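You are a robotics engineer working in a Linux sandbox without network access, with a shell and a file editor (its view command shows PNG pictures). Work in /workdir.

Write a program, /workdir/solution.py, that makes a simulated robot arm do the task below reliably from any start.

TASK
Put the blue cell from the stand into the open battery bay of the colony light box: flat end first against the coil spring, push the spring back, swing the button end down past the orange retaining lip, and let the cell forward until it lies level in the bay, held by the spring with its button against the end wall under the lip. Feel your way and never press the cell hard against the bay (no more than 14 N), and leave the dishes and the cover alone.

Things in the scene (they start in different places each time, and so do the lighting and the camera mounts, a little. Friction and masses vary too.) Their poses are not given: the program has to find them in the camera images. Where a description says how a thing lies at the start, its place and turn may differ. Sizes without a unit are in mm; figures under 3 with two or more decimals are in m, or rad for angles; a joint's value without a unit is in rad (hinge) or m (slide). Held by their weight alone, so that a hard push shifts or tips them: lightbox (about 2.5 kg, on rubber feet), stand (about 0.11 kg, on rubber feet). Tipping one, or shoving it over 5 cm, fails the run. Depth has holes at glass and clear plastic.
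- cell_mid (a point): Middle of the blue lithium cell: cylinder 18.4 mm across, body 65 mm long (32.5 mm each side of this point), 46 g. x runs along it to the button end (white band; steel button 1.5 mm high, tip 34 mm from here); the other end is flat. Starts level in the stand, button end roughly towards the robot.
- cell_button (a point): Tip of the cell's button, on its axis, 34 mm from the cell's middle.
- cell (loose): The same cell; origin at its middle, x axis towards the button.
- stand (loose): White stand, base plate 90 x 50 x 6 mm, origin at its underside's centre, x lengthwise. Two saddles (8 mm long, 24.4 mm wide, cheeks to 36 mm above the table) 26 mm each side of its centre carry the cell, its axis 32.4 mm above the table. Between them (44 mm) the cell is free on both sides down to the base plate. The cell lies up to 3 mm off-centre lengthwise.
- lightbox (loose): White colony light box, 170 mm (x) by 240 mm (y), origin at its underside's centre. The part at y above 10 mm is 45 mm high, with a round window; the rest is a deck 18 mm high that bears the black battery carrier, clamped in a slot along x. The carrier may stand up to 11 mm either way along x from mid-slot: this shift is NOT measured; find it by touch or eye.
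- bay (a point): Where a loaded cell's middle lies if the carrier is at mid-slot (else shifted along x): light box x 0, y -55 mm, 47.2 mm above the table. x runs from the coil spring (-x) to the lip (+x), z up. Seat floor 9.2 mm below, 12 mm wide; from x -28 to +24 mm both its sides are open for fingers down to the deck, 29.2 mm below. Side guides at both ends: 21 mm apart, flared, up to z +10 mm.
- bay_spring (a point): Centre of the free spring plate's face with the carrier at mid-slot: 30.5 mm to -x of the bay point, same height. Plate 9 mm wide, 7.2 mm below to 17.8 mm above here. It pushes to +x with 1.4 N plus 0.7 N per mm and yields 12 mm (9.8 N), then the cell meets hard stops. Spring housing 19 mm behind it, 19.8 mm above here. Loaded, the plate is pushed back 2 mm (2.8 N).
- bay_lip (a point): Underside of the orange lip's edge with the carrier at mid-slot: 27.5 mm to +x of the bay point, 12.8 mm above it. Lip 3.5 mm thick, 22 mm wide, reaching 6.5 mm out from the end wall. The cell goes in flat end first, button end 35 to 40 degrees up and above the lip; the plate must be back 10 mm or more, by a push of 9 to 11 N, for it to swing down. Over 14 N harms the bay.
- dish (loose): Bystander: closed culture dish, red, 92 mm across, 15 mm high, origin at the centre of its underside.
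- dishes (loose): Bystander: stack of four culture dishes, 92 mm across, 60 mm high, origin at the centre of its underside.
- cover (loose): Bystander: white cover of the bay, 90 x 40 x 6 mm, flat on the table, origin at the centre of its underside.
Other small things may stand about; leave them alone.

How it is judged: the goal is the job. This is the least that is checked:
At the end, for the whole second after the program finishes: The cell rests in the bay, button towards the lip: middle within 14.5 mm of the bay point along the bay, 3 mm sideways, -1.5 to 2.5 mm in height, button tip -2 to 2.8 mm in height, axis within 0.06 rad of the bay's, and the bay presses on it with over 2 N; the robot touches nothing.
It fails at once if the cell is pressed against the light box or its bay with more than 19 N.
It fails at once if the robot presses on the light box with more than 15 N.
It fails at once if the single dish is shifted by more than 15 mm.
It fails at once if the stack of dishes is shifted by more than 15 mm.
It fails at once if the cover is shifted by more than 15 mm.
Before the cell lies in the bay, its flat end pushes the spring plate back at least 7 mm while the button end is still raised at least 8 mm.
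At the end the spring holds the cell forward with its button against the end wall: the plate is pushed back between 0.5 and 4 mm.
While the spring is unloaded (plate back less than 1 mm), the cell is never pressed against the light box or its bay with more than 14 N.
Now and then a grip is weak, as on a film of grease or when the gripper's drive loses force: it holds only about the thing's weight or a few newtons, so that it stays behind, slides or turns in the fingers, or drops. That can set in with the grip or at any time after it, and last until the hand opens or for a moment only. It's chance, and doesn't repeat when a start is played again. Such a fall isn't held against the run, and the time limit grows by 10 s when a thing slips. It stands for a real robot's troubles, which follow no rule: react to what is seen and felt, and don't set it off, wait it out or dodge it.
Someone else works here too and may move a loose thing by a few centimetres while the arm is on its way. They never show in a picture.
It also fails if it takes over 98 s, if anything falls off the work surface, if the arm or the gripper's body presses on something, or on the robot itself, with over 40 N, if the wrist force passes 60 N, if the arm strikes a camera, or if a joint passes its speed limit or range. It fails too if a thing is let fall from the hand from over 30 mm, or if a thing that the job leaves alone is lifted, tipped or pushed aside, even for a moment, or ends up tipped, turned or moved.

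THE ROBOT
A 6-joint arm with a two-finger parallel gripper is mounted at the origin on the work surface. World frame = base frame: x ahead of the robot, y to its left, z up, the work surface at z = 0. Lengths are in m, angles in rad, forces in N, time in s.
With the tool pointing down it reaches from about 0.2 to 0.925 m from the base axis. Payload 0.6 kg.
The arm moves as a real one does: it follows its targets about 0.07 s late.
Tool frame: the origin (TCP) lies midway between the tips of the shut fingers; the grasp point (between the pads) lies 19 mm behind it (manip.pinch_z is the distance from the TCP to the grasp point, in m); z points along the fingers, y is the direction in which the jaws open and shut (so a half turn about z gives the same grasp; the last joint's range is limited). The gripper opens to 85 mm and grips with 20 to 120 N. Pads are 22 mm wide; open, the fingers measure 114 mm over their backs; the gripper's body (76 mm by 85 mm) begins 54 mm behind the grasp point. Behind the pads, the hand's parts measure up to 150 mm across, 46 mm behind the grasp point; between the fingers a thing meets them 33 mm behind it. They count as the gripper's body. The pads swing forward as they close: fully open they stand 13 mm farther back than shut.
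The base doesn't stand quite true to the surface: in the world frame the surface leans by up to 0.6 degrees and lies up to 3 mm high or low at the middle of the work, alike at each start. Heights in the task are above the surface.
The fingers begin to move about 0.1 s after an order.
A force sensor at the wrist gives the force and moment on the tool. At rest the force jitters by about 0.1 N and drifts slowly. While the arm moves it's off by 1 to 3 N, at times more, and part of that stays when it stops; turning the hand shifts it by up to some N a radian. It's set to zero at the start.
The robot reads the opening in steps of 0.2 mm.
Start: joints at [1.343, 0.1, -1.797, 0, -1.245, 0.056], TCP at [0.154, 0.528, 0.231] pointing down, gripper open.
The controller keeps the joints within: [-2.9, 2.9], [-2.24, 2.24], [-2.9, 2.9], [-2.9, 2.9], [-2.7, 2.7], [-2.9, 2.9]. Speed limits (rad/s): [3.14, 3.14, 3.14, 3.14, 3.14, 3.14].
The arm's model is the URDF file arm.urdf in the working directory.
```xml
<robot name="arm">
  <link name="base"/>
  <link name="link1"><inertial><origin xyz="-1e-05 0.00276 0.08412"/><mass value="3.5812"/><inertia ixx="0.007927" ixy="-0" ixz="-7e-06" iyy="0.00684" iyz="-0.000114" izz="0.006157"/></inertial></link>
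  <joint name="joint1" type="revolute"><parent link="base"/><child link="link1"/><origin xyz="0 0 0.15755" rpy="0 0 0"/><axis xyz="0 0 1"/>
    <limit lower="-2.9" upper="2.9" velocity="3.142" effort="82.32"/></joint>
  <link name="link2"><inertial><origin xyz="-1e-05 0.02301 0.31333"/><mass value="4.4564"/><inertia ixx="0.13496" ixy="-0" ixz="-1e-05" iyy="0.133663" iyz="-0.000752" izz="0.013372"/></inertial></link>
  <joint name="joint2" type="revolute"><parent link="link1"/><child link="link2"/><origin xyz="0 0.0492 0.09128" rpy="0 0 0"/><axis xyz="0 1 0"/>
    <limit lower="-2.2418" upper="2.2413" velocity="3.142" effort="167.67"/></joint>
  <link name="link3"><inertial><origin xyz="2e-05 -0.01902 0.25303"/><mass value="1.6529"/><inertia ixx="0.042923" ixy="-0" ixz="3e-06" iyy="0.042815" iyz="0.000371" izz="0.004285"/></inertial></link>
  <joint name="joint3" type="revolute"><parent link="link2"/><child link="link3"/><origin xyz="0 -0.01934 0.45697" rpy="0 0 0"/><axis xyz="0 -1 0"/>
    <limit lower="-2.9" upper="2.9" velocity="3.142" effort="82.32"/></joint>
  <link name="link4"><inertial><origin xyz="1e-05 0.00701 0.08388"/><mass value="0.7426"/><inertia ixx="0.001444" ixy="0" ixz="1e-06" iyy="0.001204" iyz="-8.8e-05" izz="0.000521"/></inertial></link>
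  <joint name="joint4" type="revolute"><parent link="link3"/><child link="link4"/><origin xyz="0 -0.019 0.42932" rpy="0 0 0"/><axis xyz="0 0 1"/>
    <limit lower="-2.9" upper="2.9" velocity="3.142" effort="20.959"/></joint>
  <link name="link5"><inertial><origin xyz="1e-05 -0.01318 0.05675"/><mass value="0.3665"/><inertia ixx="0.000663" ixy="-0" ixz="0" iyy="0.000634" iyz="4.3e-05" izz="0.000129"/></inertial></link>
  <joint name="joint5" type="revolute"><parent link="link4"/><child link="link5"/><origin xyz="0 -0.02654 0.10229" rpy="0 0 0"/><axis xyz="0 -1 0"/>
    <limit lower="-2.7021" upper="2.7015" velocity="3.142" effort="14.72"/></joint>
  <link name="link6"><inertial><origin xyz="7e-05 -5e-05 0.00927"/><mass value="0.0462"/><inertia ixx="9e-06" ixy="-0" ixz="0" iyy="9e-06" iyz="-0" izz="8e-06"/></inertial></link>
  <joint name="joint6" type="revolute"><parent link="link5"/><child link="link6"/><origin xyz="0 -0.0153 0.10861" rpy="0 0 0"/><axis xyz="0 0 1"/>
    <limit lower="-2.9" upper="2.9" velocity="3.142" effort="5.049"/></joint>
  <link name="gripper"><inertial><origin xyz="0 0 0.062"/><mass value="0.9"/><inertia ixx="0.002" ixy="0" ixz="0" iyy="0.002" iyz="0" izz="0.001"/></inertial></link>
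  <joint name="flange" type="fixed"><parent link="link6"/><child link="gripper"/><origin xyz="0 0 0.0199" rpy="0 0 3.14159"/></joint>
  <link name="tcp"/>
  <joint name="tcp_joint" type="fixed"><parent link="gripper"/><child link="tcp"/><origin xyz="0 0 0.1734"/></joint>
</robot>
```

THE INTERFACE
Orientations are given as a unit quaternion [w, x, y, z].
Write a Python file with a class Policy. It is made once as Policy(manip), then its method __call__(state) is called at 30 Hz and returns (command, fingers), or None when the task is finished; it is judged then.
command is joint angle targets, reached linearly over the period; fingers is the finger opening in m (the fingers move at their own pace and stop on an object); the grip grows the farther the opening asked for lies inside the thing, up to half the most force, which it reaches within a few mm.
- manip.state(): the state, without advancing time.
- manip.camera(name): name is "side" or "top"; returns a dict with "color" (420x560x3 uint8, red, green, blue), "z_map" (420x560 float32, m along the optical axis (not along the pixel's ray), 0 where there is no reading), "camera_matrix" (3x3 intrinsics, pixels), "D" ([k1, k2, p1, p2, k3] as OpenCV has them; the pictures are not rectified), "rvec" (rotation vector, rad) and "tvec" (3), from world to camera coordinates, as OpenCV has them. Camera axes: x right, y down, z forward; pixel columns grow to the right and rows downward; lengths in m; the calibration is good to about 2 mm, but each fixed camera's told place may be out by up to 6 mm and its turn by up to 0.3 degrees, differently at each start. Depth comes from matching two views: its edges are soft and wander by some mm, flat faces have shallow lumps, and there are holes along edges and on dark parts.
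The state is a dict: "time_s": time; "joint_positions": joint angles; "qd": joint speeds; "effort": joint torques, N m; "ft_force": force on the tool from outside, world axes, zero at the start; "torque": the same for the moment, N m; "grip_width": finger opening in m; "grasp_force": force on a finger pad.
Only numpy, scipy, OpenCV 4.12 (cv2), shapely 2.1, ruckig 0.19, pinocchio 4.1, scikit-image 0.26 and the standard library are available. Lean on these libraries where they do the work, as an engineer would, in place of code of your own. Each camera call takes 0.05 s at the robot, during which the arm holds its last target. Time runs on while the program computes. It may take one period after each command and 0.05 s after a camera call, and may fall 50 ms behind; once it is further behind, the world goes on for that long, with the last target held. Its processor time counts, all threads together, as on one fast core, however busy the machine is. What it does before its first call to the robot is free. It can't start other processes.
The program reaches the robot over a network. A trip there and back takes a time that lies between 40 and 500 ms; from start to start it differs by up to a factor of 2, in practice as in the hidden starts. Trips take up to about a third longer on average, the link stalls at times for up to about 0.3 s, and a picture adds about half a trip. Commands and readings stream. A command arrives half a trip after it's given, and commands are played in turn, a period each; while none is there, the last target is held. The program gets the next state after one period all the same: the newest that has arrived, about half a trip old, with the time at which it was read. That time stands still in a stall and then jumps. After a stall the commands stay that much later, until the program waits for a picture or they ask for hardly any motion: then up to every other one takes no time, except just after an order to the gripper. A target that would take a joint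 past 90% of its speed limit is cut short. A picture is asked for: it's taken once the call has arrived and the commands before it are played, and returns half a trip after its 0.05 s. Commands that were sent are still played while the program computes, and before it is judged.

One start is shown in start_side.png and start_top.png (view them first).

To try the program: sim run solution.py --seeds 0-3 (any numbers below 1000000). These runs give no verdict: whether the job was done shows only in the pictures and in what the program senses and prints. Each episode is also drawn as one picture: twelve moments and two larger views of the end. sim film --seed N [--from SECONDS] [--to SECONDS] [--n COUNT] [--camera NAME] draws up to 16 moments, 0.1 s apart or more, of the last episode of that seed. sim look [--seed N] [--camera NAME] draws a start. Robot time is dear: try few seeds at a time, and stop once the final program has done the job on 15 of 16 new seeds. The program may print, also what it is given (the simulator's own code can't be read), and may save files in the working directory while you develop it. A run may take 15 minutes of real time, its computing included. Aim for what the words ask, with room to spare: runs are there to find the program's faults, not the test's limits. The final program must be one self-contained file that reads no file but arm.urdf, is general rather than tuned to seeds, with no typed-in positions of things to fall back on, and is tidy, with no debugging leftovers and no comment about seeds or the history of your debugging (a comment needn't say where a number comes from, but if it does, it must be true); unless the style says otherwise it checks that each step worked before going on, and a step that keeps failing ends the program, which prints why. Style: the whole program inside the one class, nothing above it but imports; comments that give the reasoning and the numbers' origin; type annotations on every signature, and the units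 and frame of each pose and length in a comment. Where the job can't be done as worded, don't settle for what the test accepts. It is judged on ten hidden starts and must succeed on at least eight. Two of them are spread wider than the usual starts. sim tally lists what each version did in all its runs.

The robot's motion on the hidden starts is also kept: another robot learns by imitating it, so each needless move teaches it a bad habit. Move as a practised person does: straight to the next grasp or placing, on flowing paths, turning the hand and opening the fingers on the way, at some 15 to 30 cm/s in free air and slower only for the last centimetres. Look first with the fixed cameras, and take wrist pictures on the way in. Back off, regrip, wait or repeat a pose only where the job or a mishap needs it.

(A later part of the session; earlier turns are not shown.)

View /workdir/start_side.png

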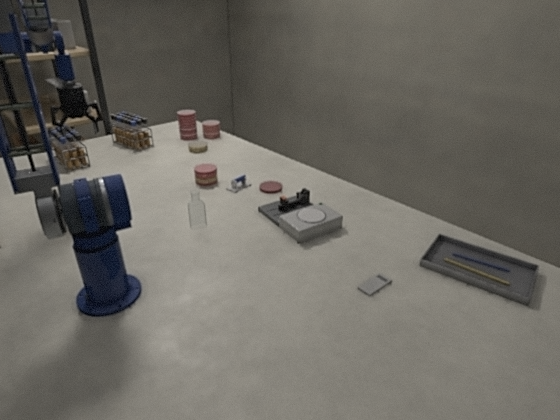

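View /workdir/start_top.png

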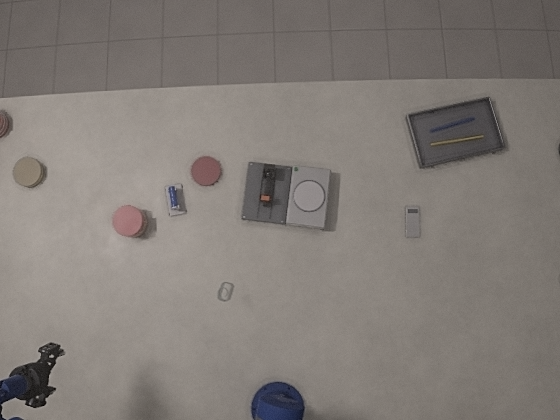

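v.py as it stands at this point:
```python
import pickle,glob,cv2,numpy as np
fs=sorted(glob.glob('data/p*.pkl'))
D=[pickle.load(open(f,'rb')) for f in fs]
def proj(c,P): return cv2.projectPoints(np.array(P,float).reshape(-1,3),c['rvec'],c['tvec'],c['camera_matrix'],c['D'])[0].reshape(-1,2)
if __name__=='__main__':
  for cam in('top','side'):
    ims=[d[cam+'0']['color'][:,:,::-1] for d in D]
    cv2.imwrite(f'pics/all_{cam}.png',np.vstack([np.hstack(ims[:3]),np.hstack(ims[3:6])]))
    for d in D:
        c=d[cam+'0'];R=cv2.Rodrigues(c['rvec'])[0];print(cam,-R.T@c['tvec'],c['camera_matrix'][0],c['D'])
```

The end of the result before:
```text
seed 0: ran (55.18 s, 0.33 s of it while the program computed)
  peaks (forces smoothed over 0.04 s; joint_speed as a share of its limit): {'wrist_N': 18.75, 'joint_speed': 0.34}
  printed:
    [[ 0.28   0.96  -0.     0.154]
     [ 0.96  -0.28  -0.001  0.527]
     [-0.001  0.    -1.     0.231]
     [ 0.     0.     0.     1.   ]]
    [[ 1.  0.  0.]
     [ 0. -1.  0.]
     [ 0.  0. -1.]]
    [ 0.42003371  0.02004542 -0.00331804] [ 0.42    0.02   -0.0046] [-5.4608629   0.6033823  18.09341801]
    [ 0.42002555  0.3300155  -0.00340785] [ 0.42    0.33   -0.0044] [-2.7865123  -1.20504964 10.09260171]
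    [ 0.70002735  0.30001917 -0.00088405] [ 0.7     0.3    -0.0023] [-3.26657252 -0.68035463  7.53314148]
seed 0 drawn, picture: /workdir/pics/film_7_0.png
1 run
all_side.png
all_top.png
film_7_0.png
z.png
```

```bash
cd /workdir; cat > plot.py <<'E'
import numpy as np,cv2
def plot(fn,t,panels,W=1600,H=230,tags=None):
    out=[];cols=[(0,0,220),(0,150,0),(220,0,0),(0,0,0),(200,0,200),(0,160,200)];t=np.array(t)
    for name,Y in panels:
        Y=np.array(Y,float).reshape(len(t),-1);im=np.full((H,W,3),255,np.uint8);lo,hi=np.nanmin(Y),np.nanmax(Y)+1e-9
        X=lambda a:60+(a-t[0])/(t[-1]-t[0])*(W-70);V=lambda a:H-20-(a-lo)/(hi-lo)*(H-35)
        def ticks(a,b,n):
            s=10**np.floor(np.log10((b-a)/n));s*=min(k for k in(1,2,5,10) if (b-a)/s/k<=n);return np.arange(np.ceil(a/s)*s,b,s)
        for y in ticks(lo,hi,10):cv2.line(im,(60,int(V(y))),(W,int(V(y))),(225,)*3);cv2.putText(im,f'{y:.4g}' if abs(y)>1e-9 else '0',(2,int(V(y))+4),0,.4,(0,0,0))
        for x in ticks(t[0],t[-1],30):cv2.line(im,(int(X(x)),0),(int(X(x)),H-15),(225,)*3);cv2.putText(im,f'{x:.4g}',(int(X(x))-8,H-3),0,.4,(0,0,0))
        for k in range(Y.shape[1]):cv2.polylines(im,[np.c_[X(t),V(np.nan_to_num(Y[:,k]))].astype(np.int32)],False,cols[k],1,cv2.LINE_AA)
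        if tags:
            for i in range(1,len(t)):
                if tags[i]!=tags[i-1]:cv2.line(im,(int(X(t[i])),0),(int(X(t[i])),H),(0,180,255));cv2.putText(im,tags[i],(int(X(t[i]))+2,26+12*(i%3)),0,.4,(0,90,200))
        cv2.putText(im,name,(70,12),0,.5,(0,0,0));out.append(im)
    cv2.imwrite(fn,np.vstack(out))
E
cat > a1.py <<'E'
import pickle;from v import *;from plot import plot
log,pics=pickle.load(open('data/e1.pkl','rb'))
g=lambda k,L=log:np.array([l[k] for l in L])
plot('pics/p.png',g('time_s'),[('F',np.clip(g('ft_force'),-4,4)),('M',np.clip(g('torque'),-.5,.5)),('p',g('T')[:,:3,3]),('err mm',np.clip(1e3*(g('T')-g('cmd'))[:,:3,3],-3,3)),('w',g('grip_width'))])
L=[l for l in log if l['tag']=='touch']
plot('pics/p2.png',np.arange(len(L))/30,[('F',g('ft_force',L)),('z',1e3*np.c_[g('T',L)[:,2,3],g('cmd',L)[:,2,3]])],H=400)
for cam in('top','side'):
  r=[]
  for d in pics:
    c=d[cam];u,v=proj(c,d['T'][:3,3])[0];s=6
    M=np.array([[s,0,270-s*u],[0,s,300-s*v]]);im=cv2.warpAffine(c['color'][:,:,::-1],M,(540,540),flags=cv2.INTER_CUBIC)
    cv2.circle(im,(270,300),3,(0,255,0),-1);r.append(im)
  cv2.imwrite(f'pics/h_{cam}.png',np.vstack([np.hstack(r[i:i+3]) for i in(0,3,6)]))
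E
python3 a1.py
```

View /workdir/pics/p.png

View /workdir/pics/p2.png

View /workdir/pics/h_top.png

View /workdir/pics/h_side.png

View /workdir/pics/film_7_0.png

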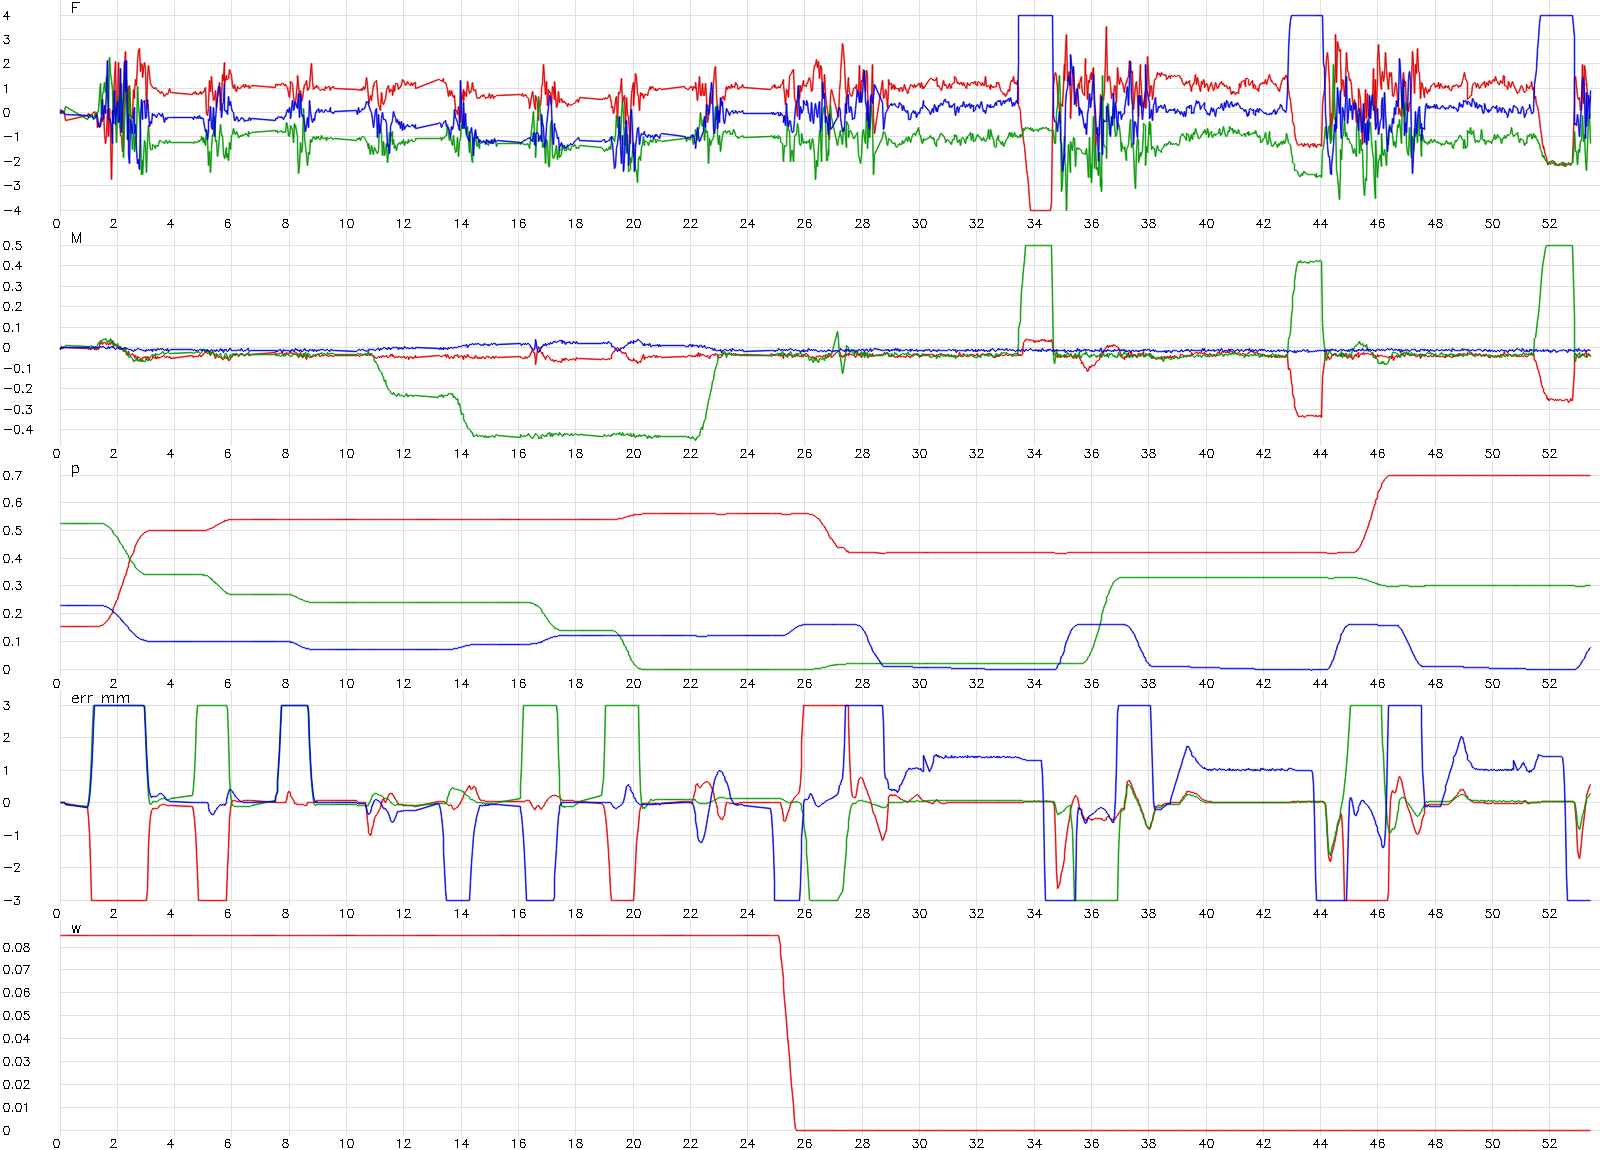

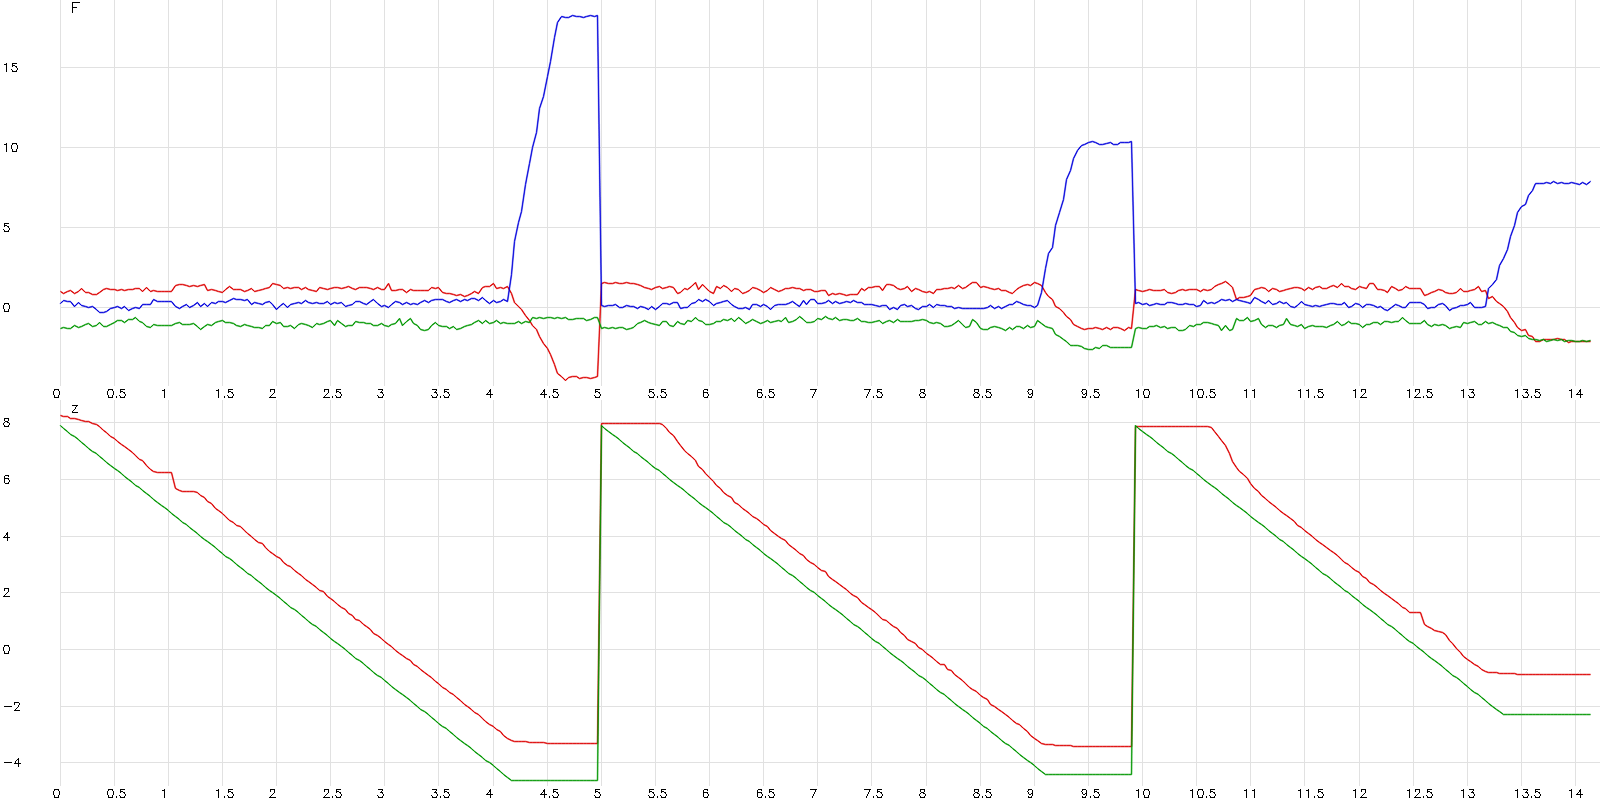

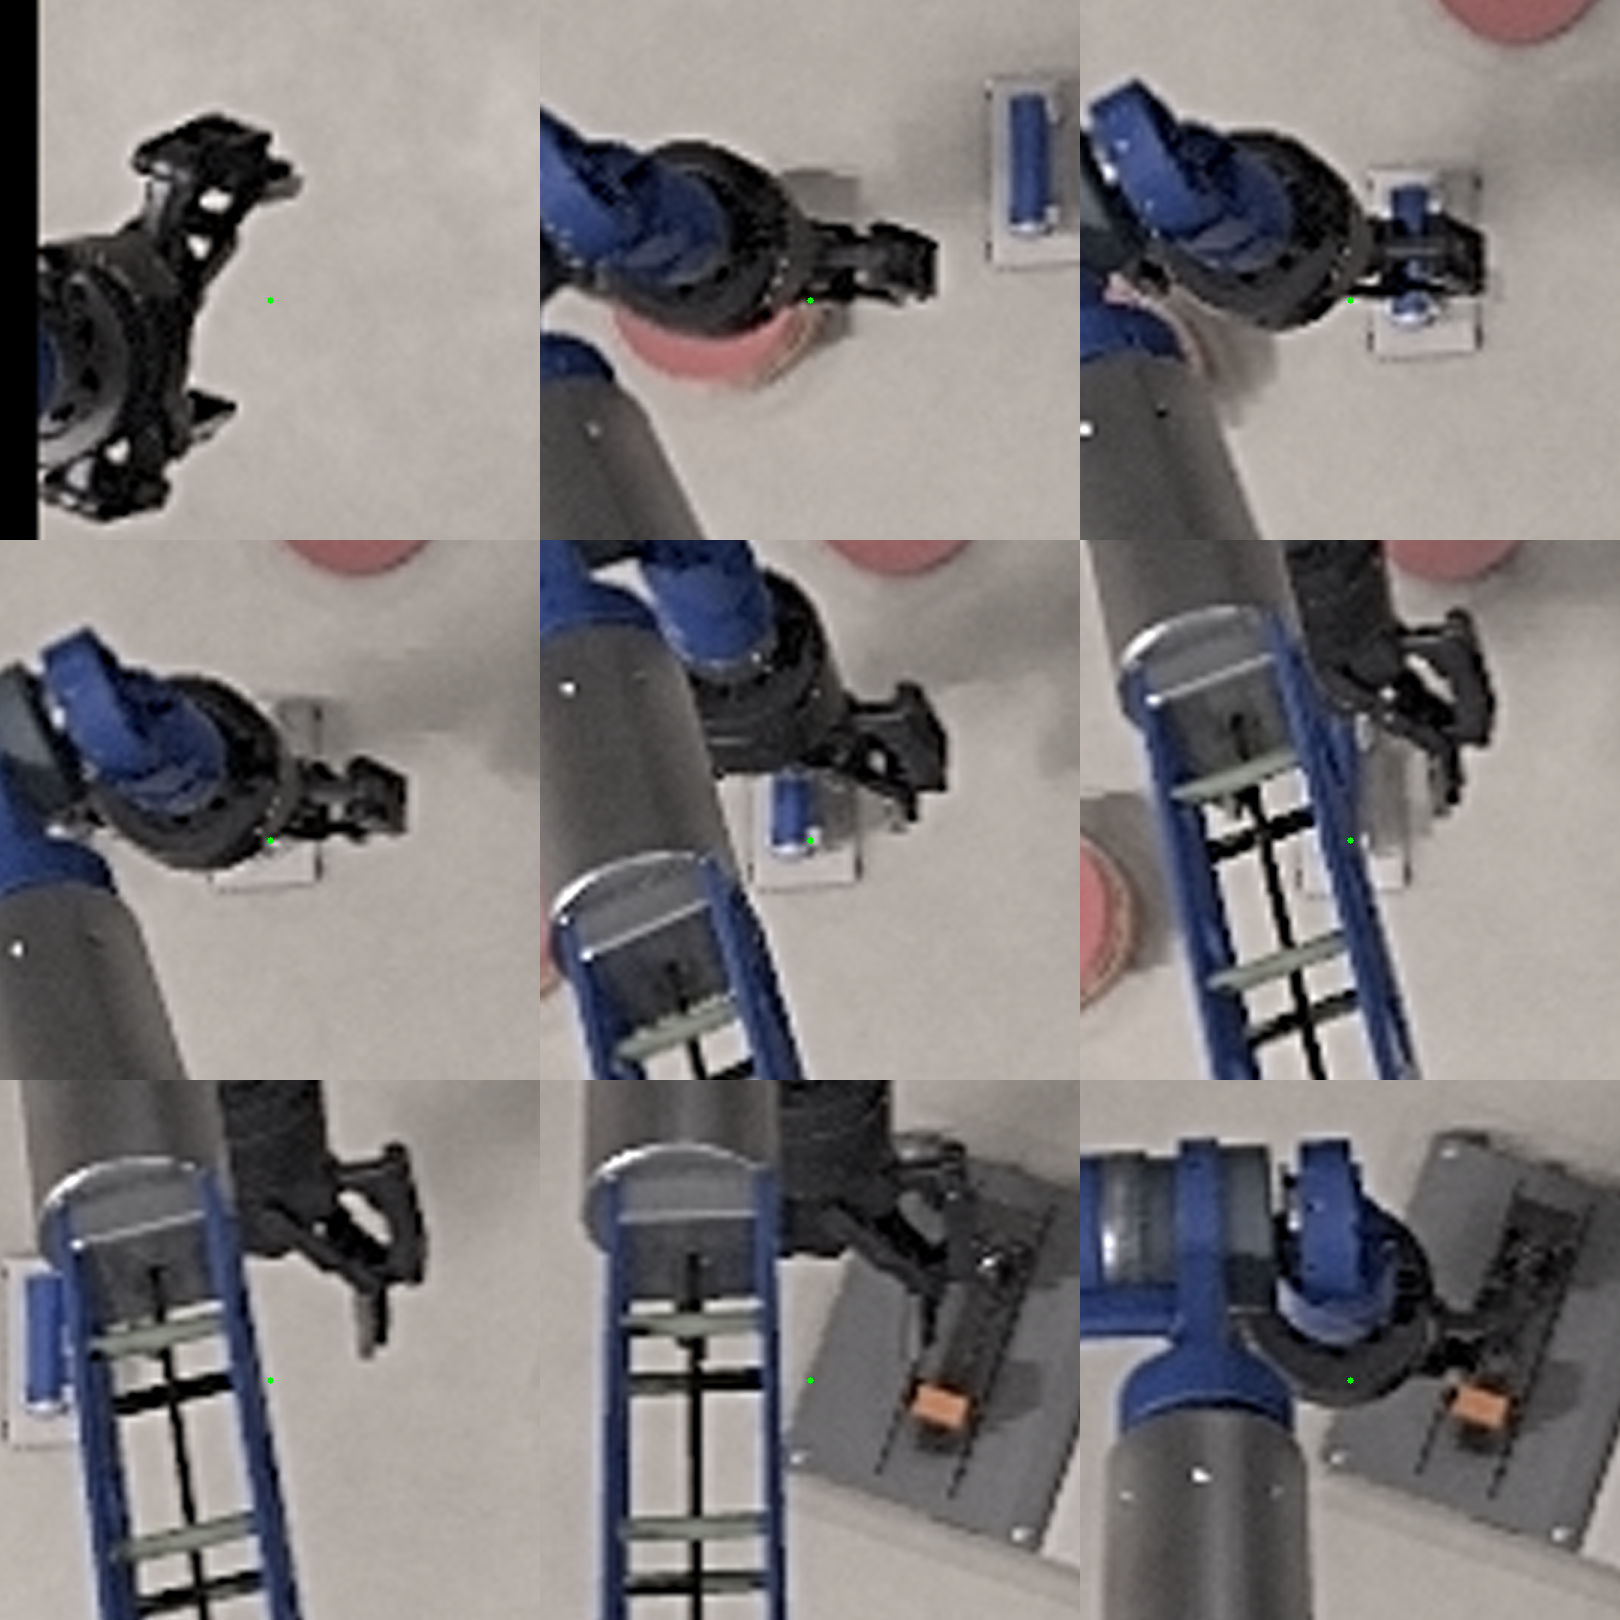

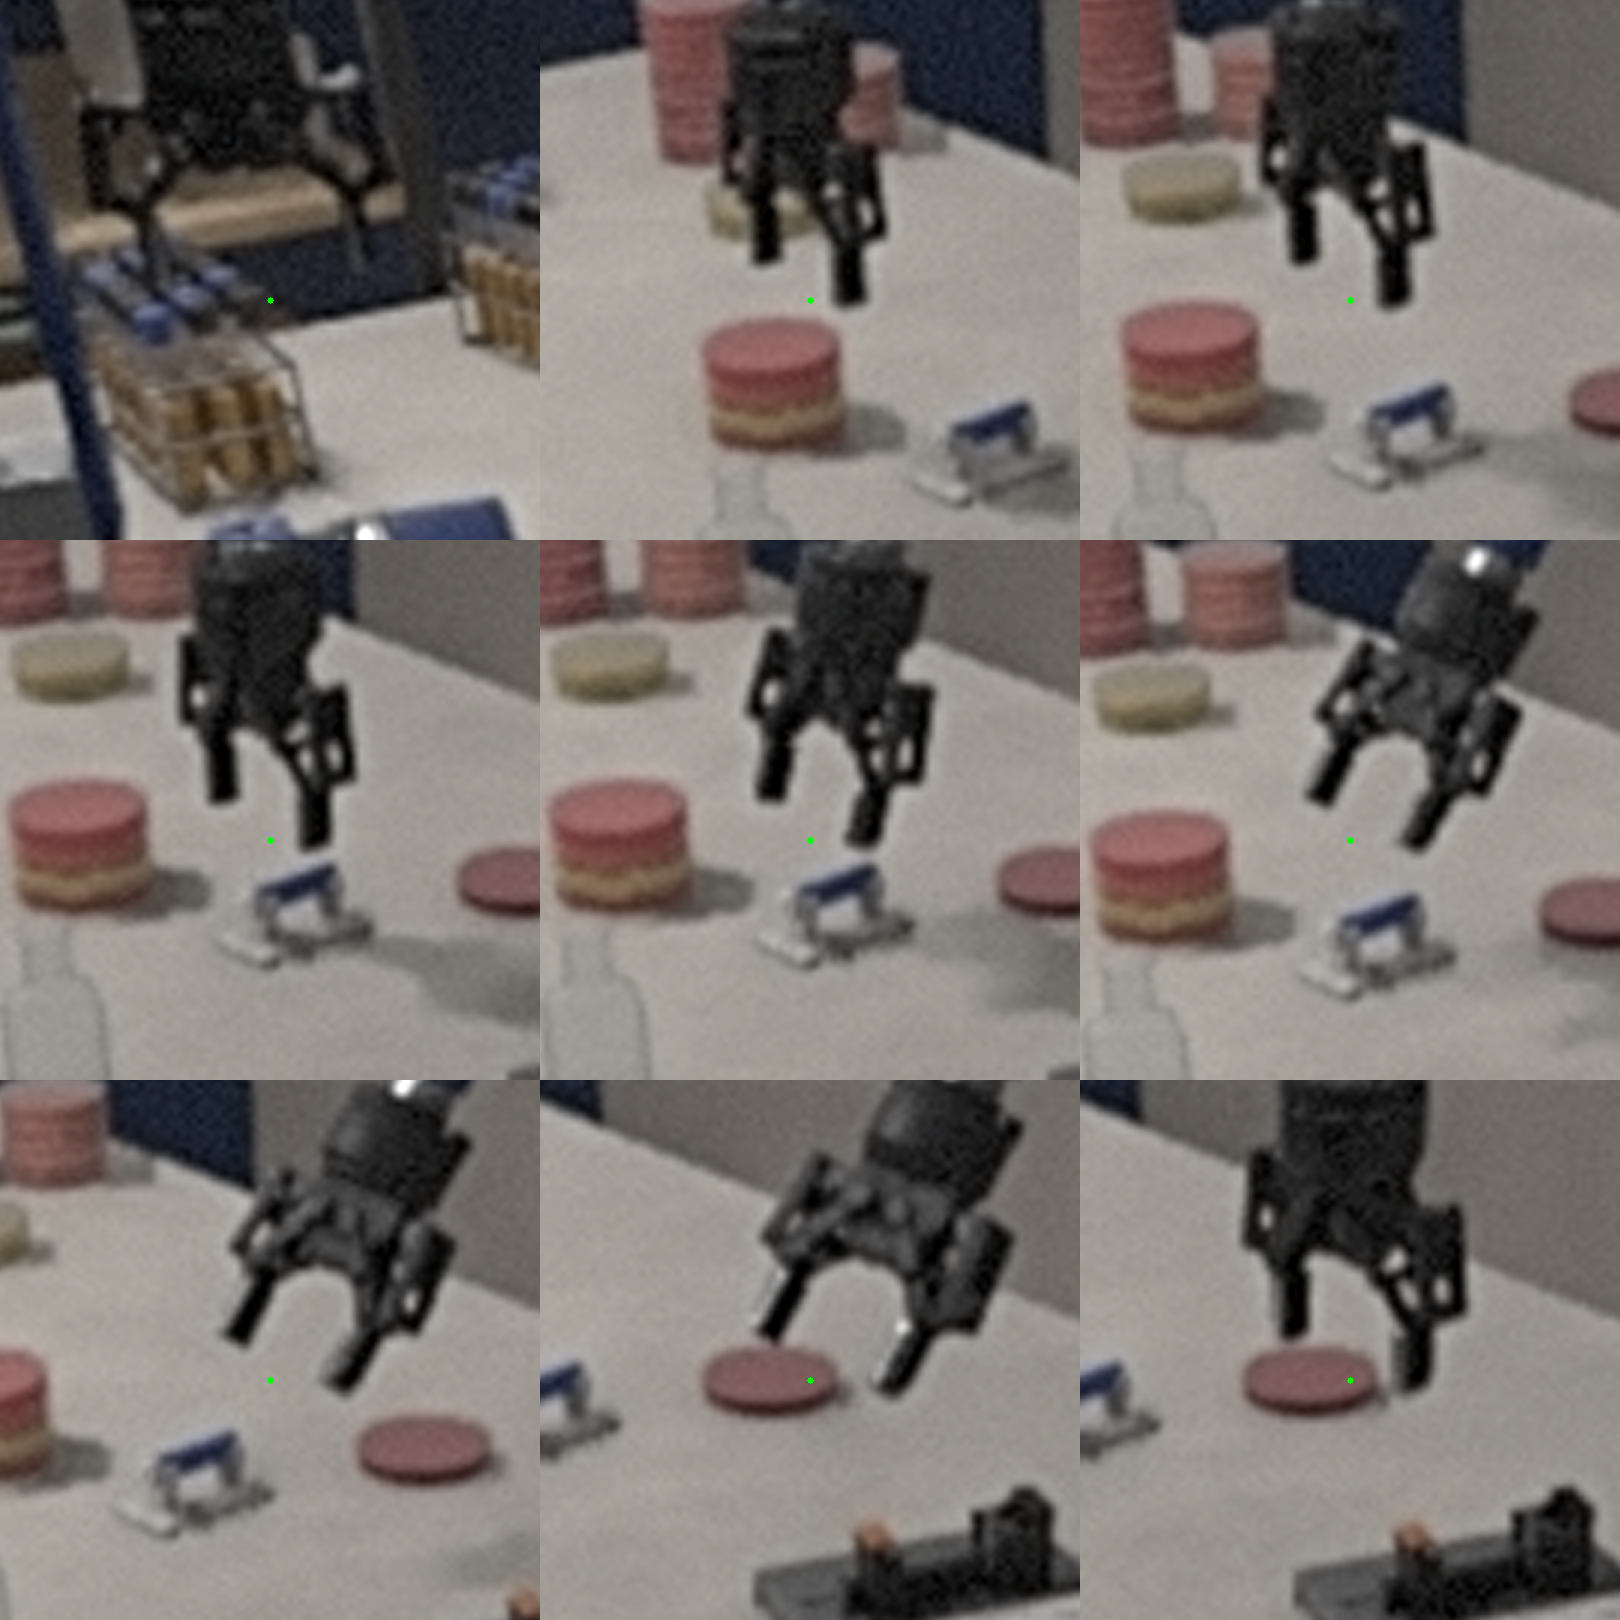

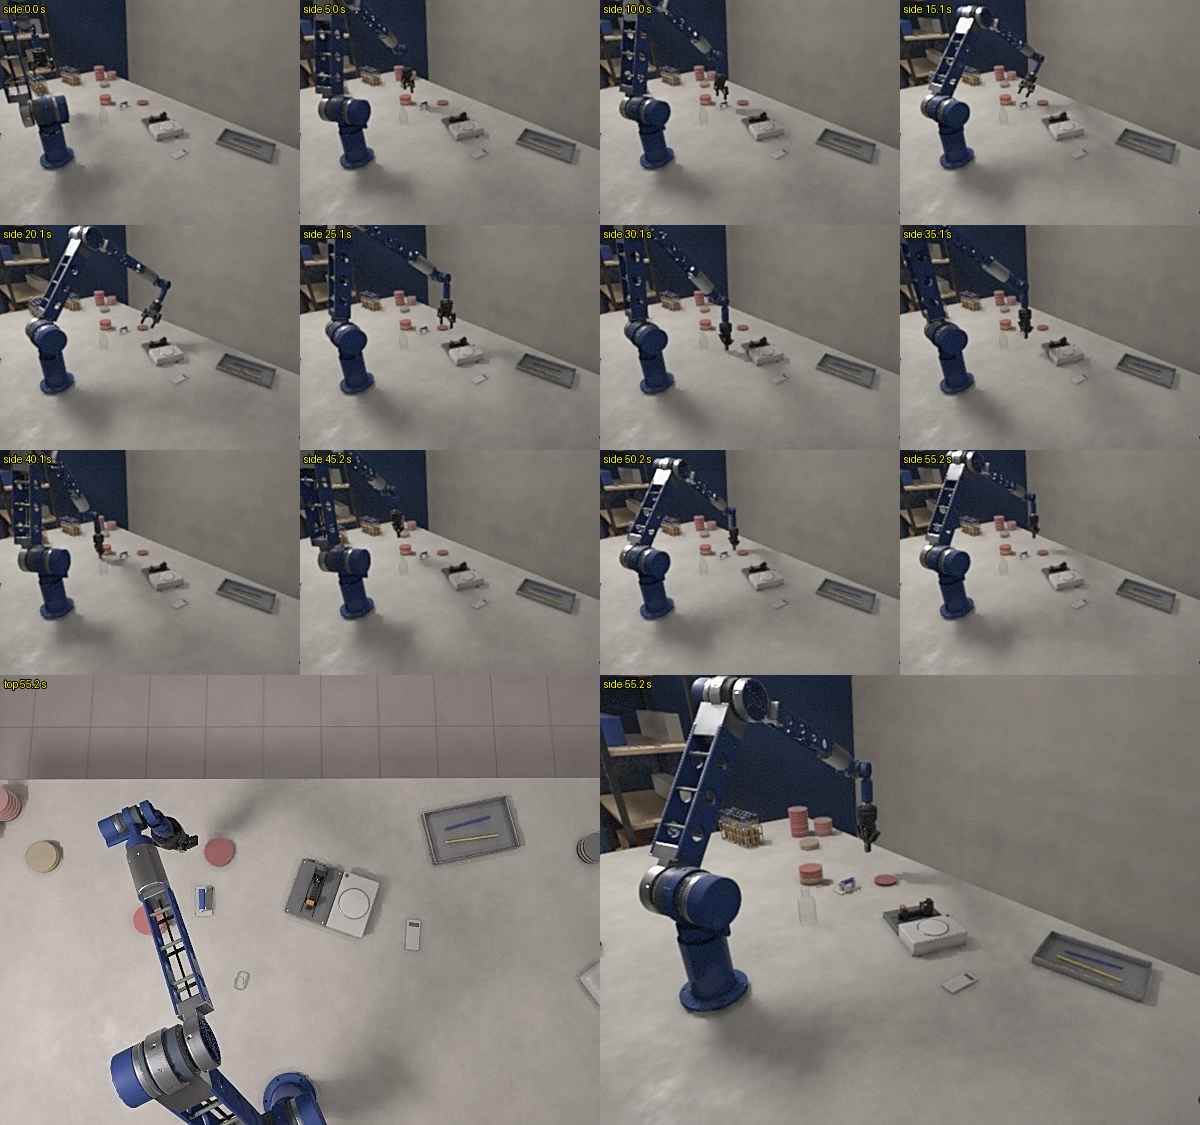

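```bash
cd /workdir; cp base.txt e2.py; cat >> e2.py <<'E'
    name='e2'
    def run(s):
        yield from s.snap()
        first=1
        for p,ys in [((.50,.38,.10),(0,.5)),((.62,.30,.10),(.6,-.1,-.6)),((.45,.24,.10),(-.5,0,.5,1.57)),((.55,.14,.10),(1.0,.3,-.3,-1.0)),((.70,.12,.10),(0,)),((.42,-.05,.10),(-.3,.3,1.57))]:
          for y in ys:
            yield from s.move(s.pose(p,y),2 if first else 1.1); first=0; yield from s.wait(.3); yield from s.snap()
        yield from s.move(s.pose((.4,-.2,.3),0),1.5)
        for y in(-.75,-2.3):
            yield from s.move(s.pose((.15,-.45,.28),y),2); yield from s.wait(.3); yield from s.snap()
        s.w=.018;yield from s.wait(1); yield from s.snap()
E
sim run e2.py --seeds 1; cat > a2.py <<'E'
import pickle;from v import *
log,pics=pickle.load(open('data/e2.pkl','rb'))
r=[]
for d in pics[1:17]:
    c=d['top'];u,v=proj(c,d['T'][:3,3]+[0,0,.1])[0];s=5
    M=np.array([[s,0,200-s*u],[0,s,200-s*v]]);im=cv2.warpAffine(c['color'][:,:,::-1],M,(400,400),flags=cv2.INTER_CUBIC);r.append(im)
cv2.imwrite(f'pics/h_top.png',np.vstack([np.hstack(r[i:i+4]) for i in(0,4,8,12)]))
r=[]
for d in pics[-3:]:
    c=d['side'];T=d['T'];C=-cv2.Rodrigues(c['rvec'])[0].T@c['tvec'];dl=T[:3,:3].T@(C-T[:3,3]);ax=0 if abs(dl[1])>abs(dl[0]) else 1;print(dl)
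    a,z=np.meshgrid(np.arange(-100,100,1/3),np.arange(-230,20,1/3));P=np.zeros(a.shape+(3,));P[...,ax]=a/1e3;P[...,2]=z/1e3
    uv=proj(c,P.reshape(-1,3)@T[:3,:3].T+T[:3,3]).reshape(a.shape+(2,)).astype(np.float32)
    im=cv2.remap((255*(c['color'][:,:,::-1]/255)**.6).astype(np.uint8),uv,None,cv2.INTER_CUBIC)
    for k in range(-100,100,20):cv2.line(im,(3*(k+100),0),(3*(k+100),750),(0,200,0));cv2.putText(im,str(k),(3*(k+100),12),0,.4,(0,0,255))
    for k in range(-220,20,20):cv2.line(im,(0,3*(k+230)),(600,3*(k+230)),(0,200,0));cv2.putText(im,str(k),(0,3*(k+230)),0,.4,(0,0,255))
    r.append(im)
cv2.imwrite('pics/h_side.png',np.hstack(r))
E
python3 a2.py
```

View /workdir/pics/h_top.png

View /workdir/pics/h_side.png

```text
seed 1: stopped at 49.60 s: the program stopped with an error, or used up its computing time (49.6 s)
  peaks (forces smoothed over 0.04 s; joint_speed as a share of its limit): {'wrist_N': 1.49, 'joint_speed': 0.64}
  printed:
    Traceback (most recent call last):
      File "/workdir/e2.py", line 31, in __call__
        try: next(s.g)
             ~~~~^^^^^
    StopIteration
    
    During handling of the above exception, another exception occurred:
    
    Traceback (most recent call last):
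      File "/workdir/e2.py", line 33, in __call__
        pickle.dump((s.log,s.pics),open(f'data/{s.name}.pkl','wb'));return None
        ~~~~~~~~~~~^^^^^^^^^^^^^^^^^^^^^^^^^^^^^^^^^^^^^^^^^^^^^^^^
    OSError: [Errno 27] File too large
    [[ 0.28   0.96  -0.     0.154]
     [ 0.96  -0.28  -0.001  0.527]
     [-0.001  0.    -1.     0.231]
     [ 0.     0.     0.     1.   ]]
    [[ 1.  0.  0.]
     [ 0. -1.  0.]
     [ 0.  0. -1.]]
seed 1 drawn, picture: /workdir/pics/film_8_1.png
1 run
Traceback (most recent call last):
  File "/workdir/a2.py", line 2, in <module>
    log,pics=pickle.load(open('data/e2.pkl','rb'))
             ~~~~~~~~~~~^^^^^^^^^^^^^^^^^^^^^^^^^^
_pickle.UnpicklingError: pickle data was truncated
```

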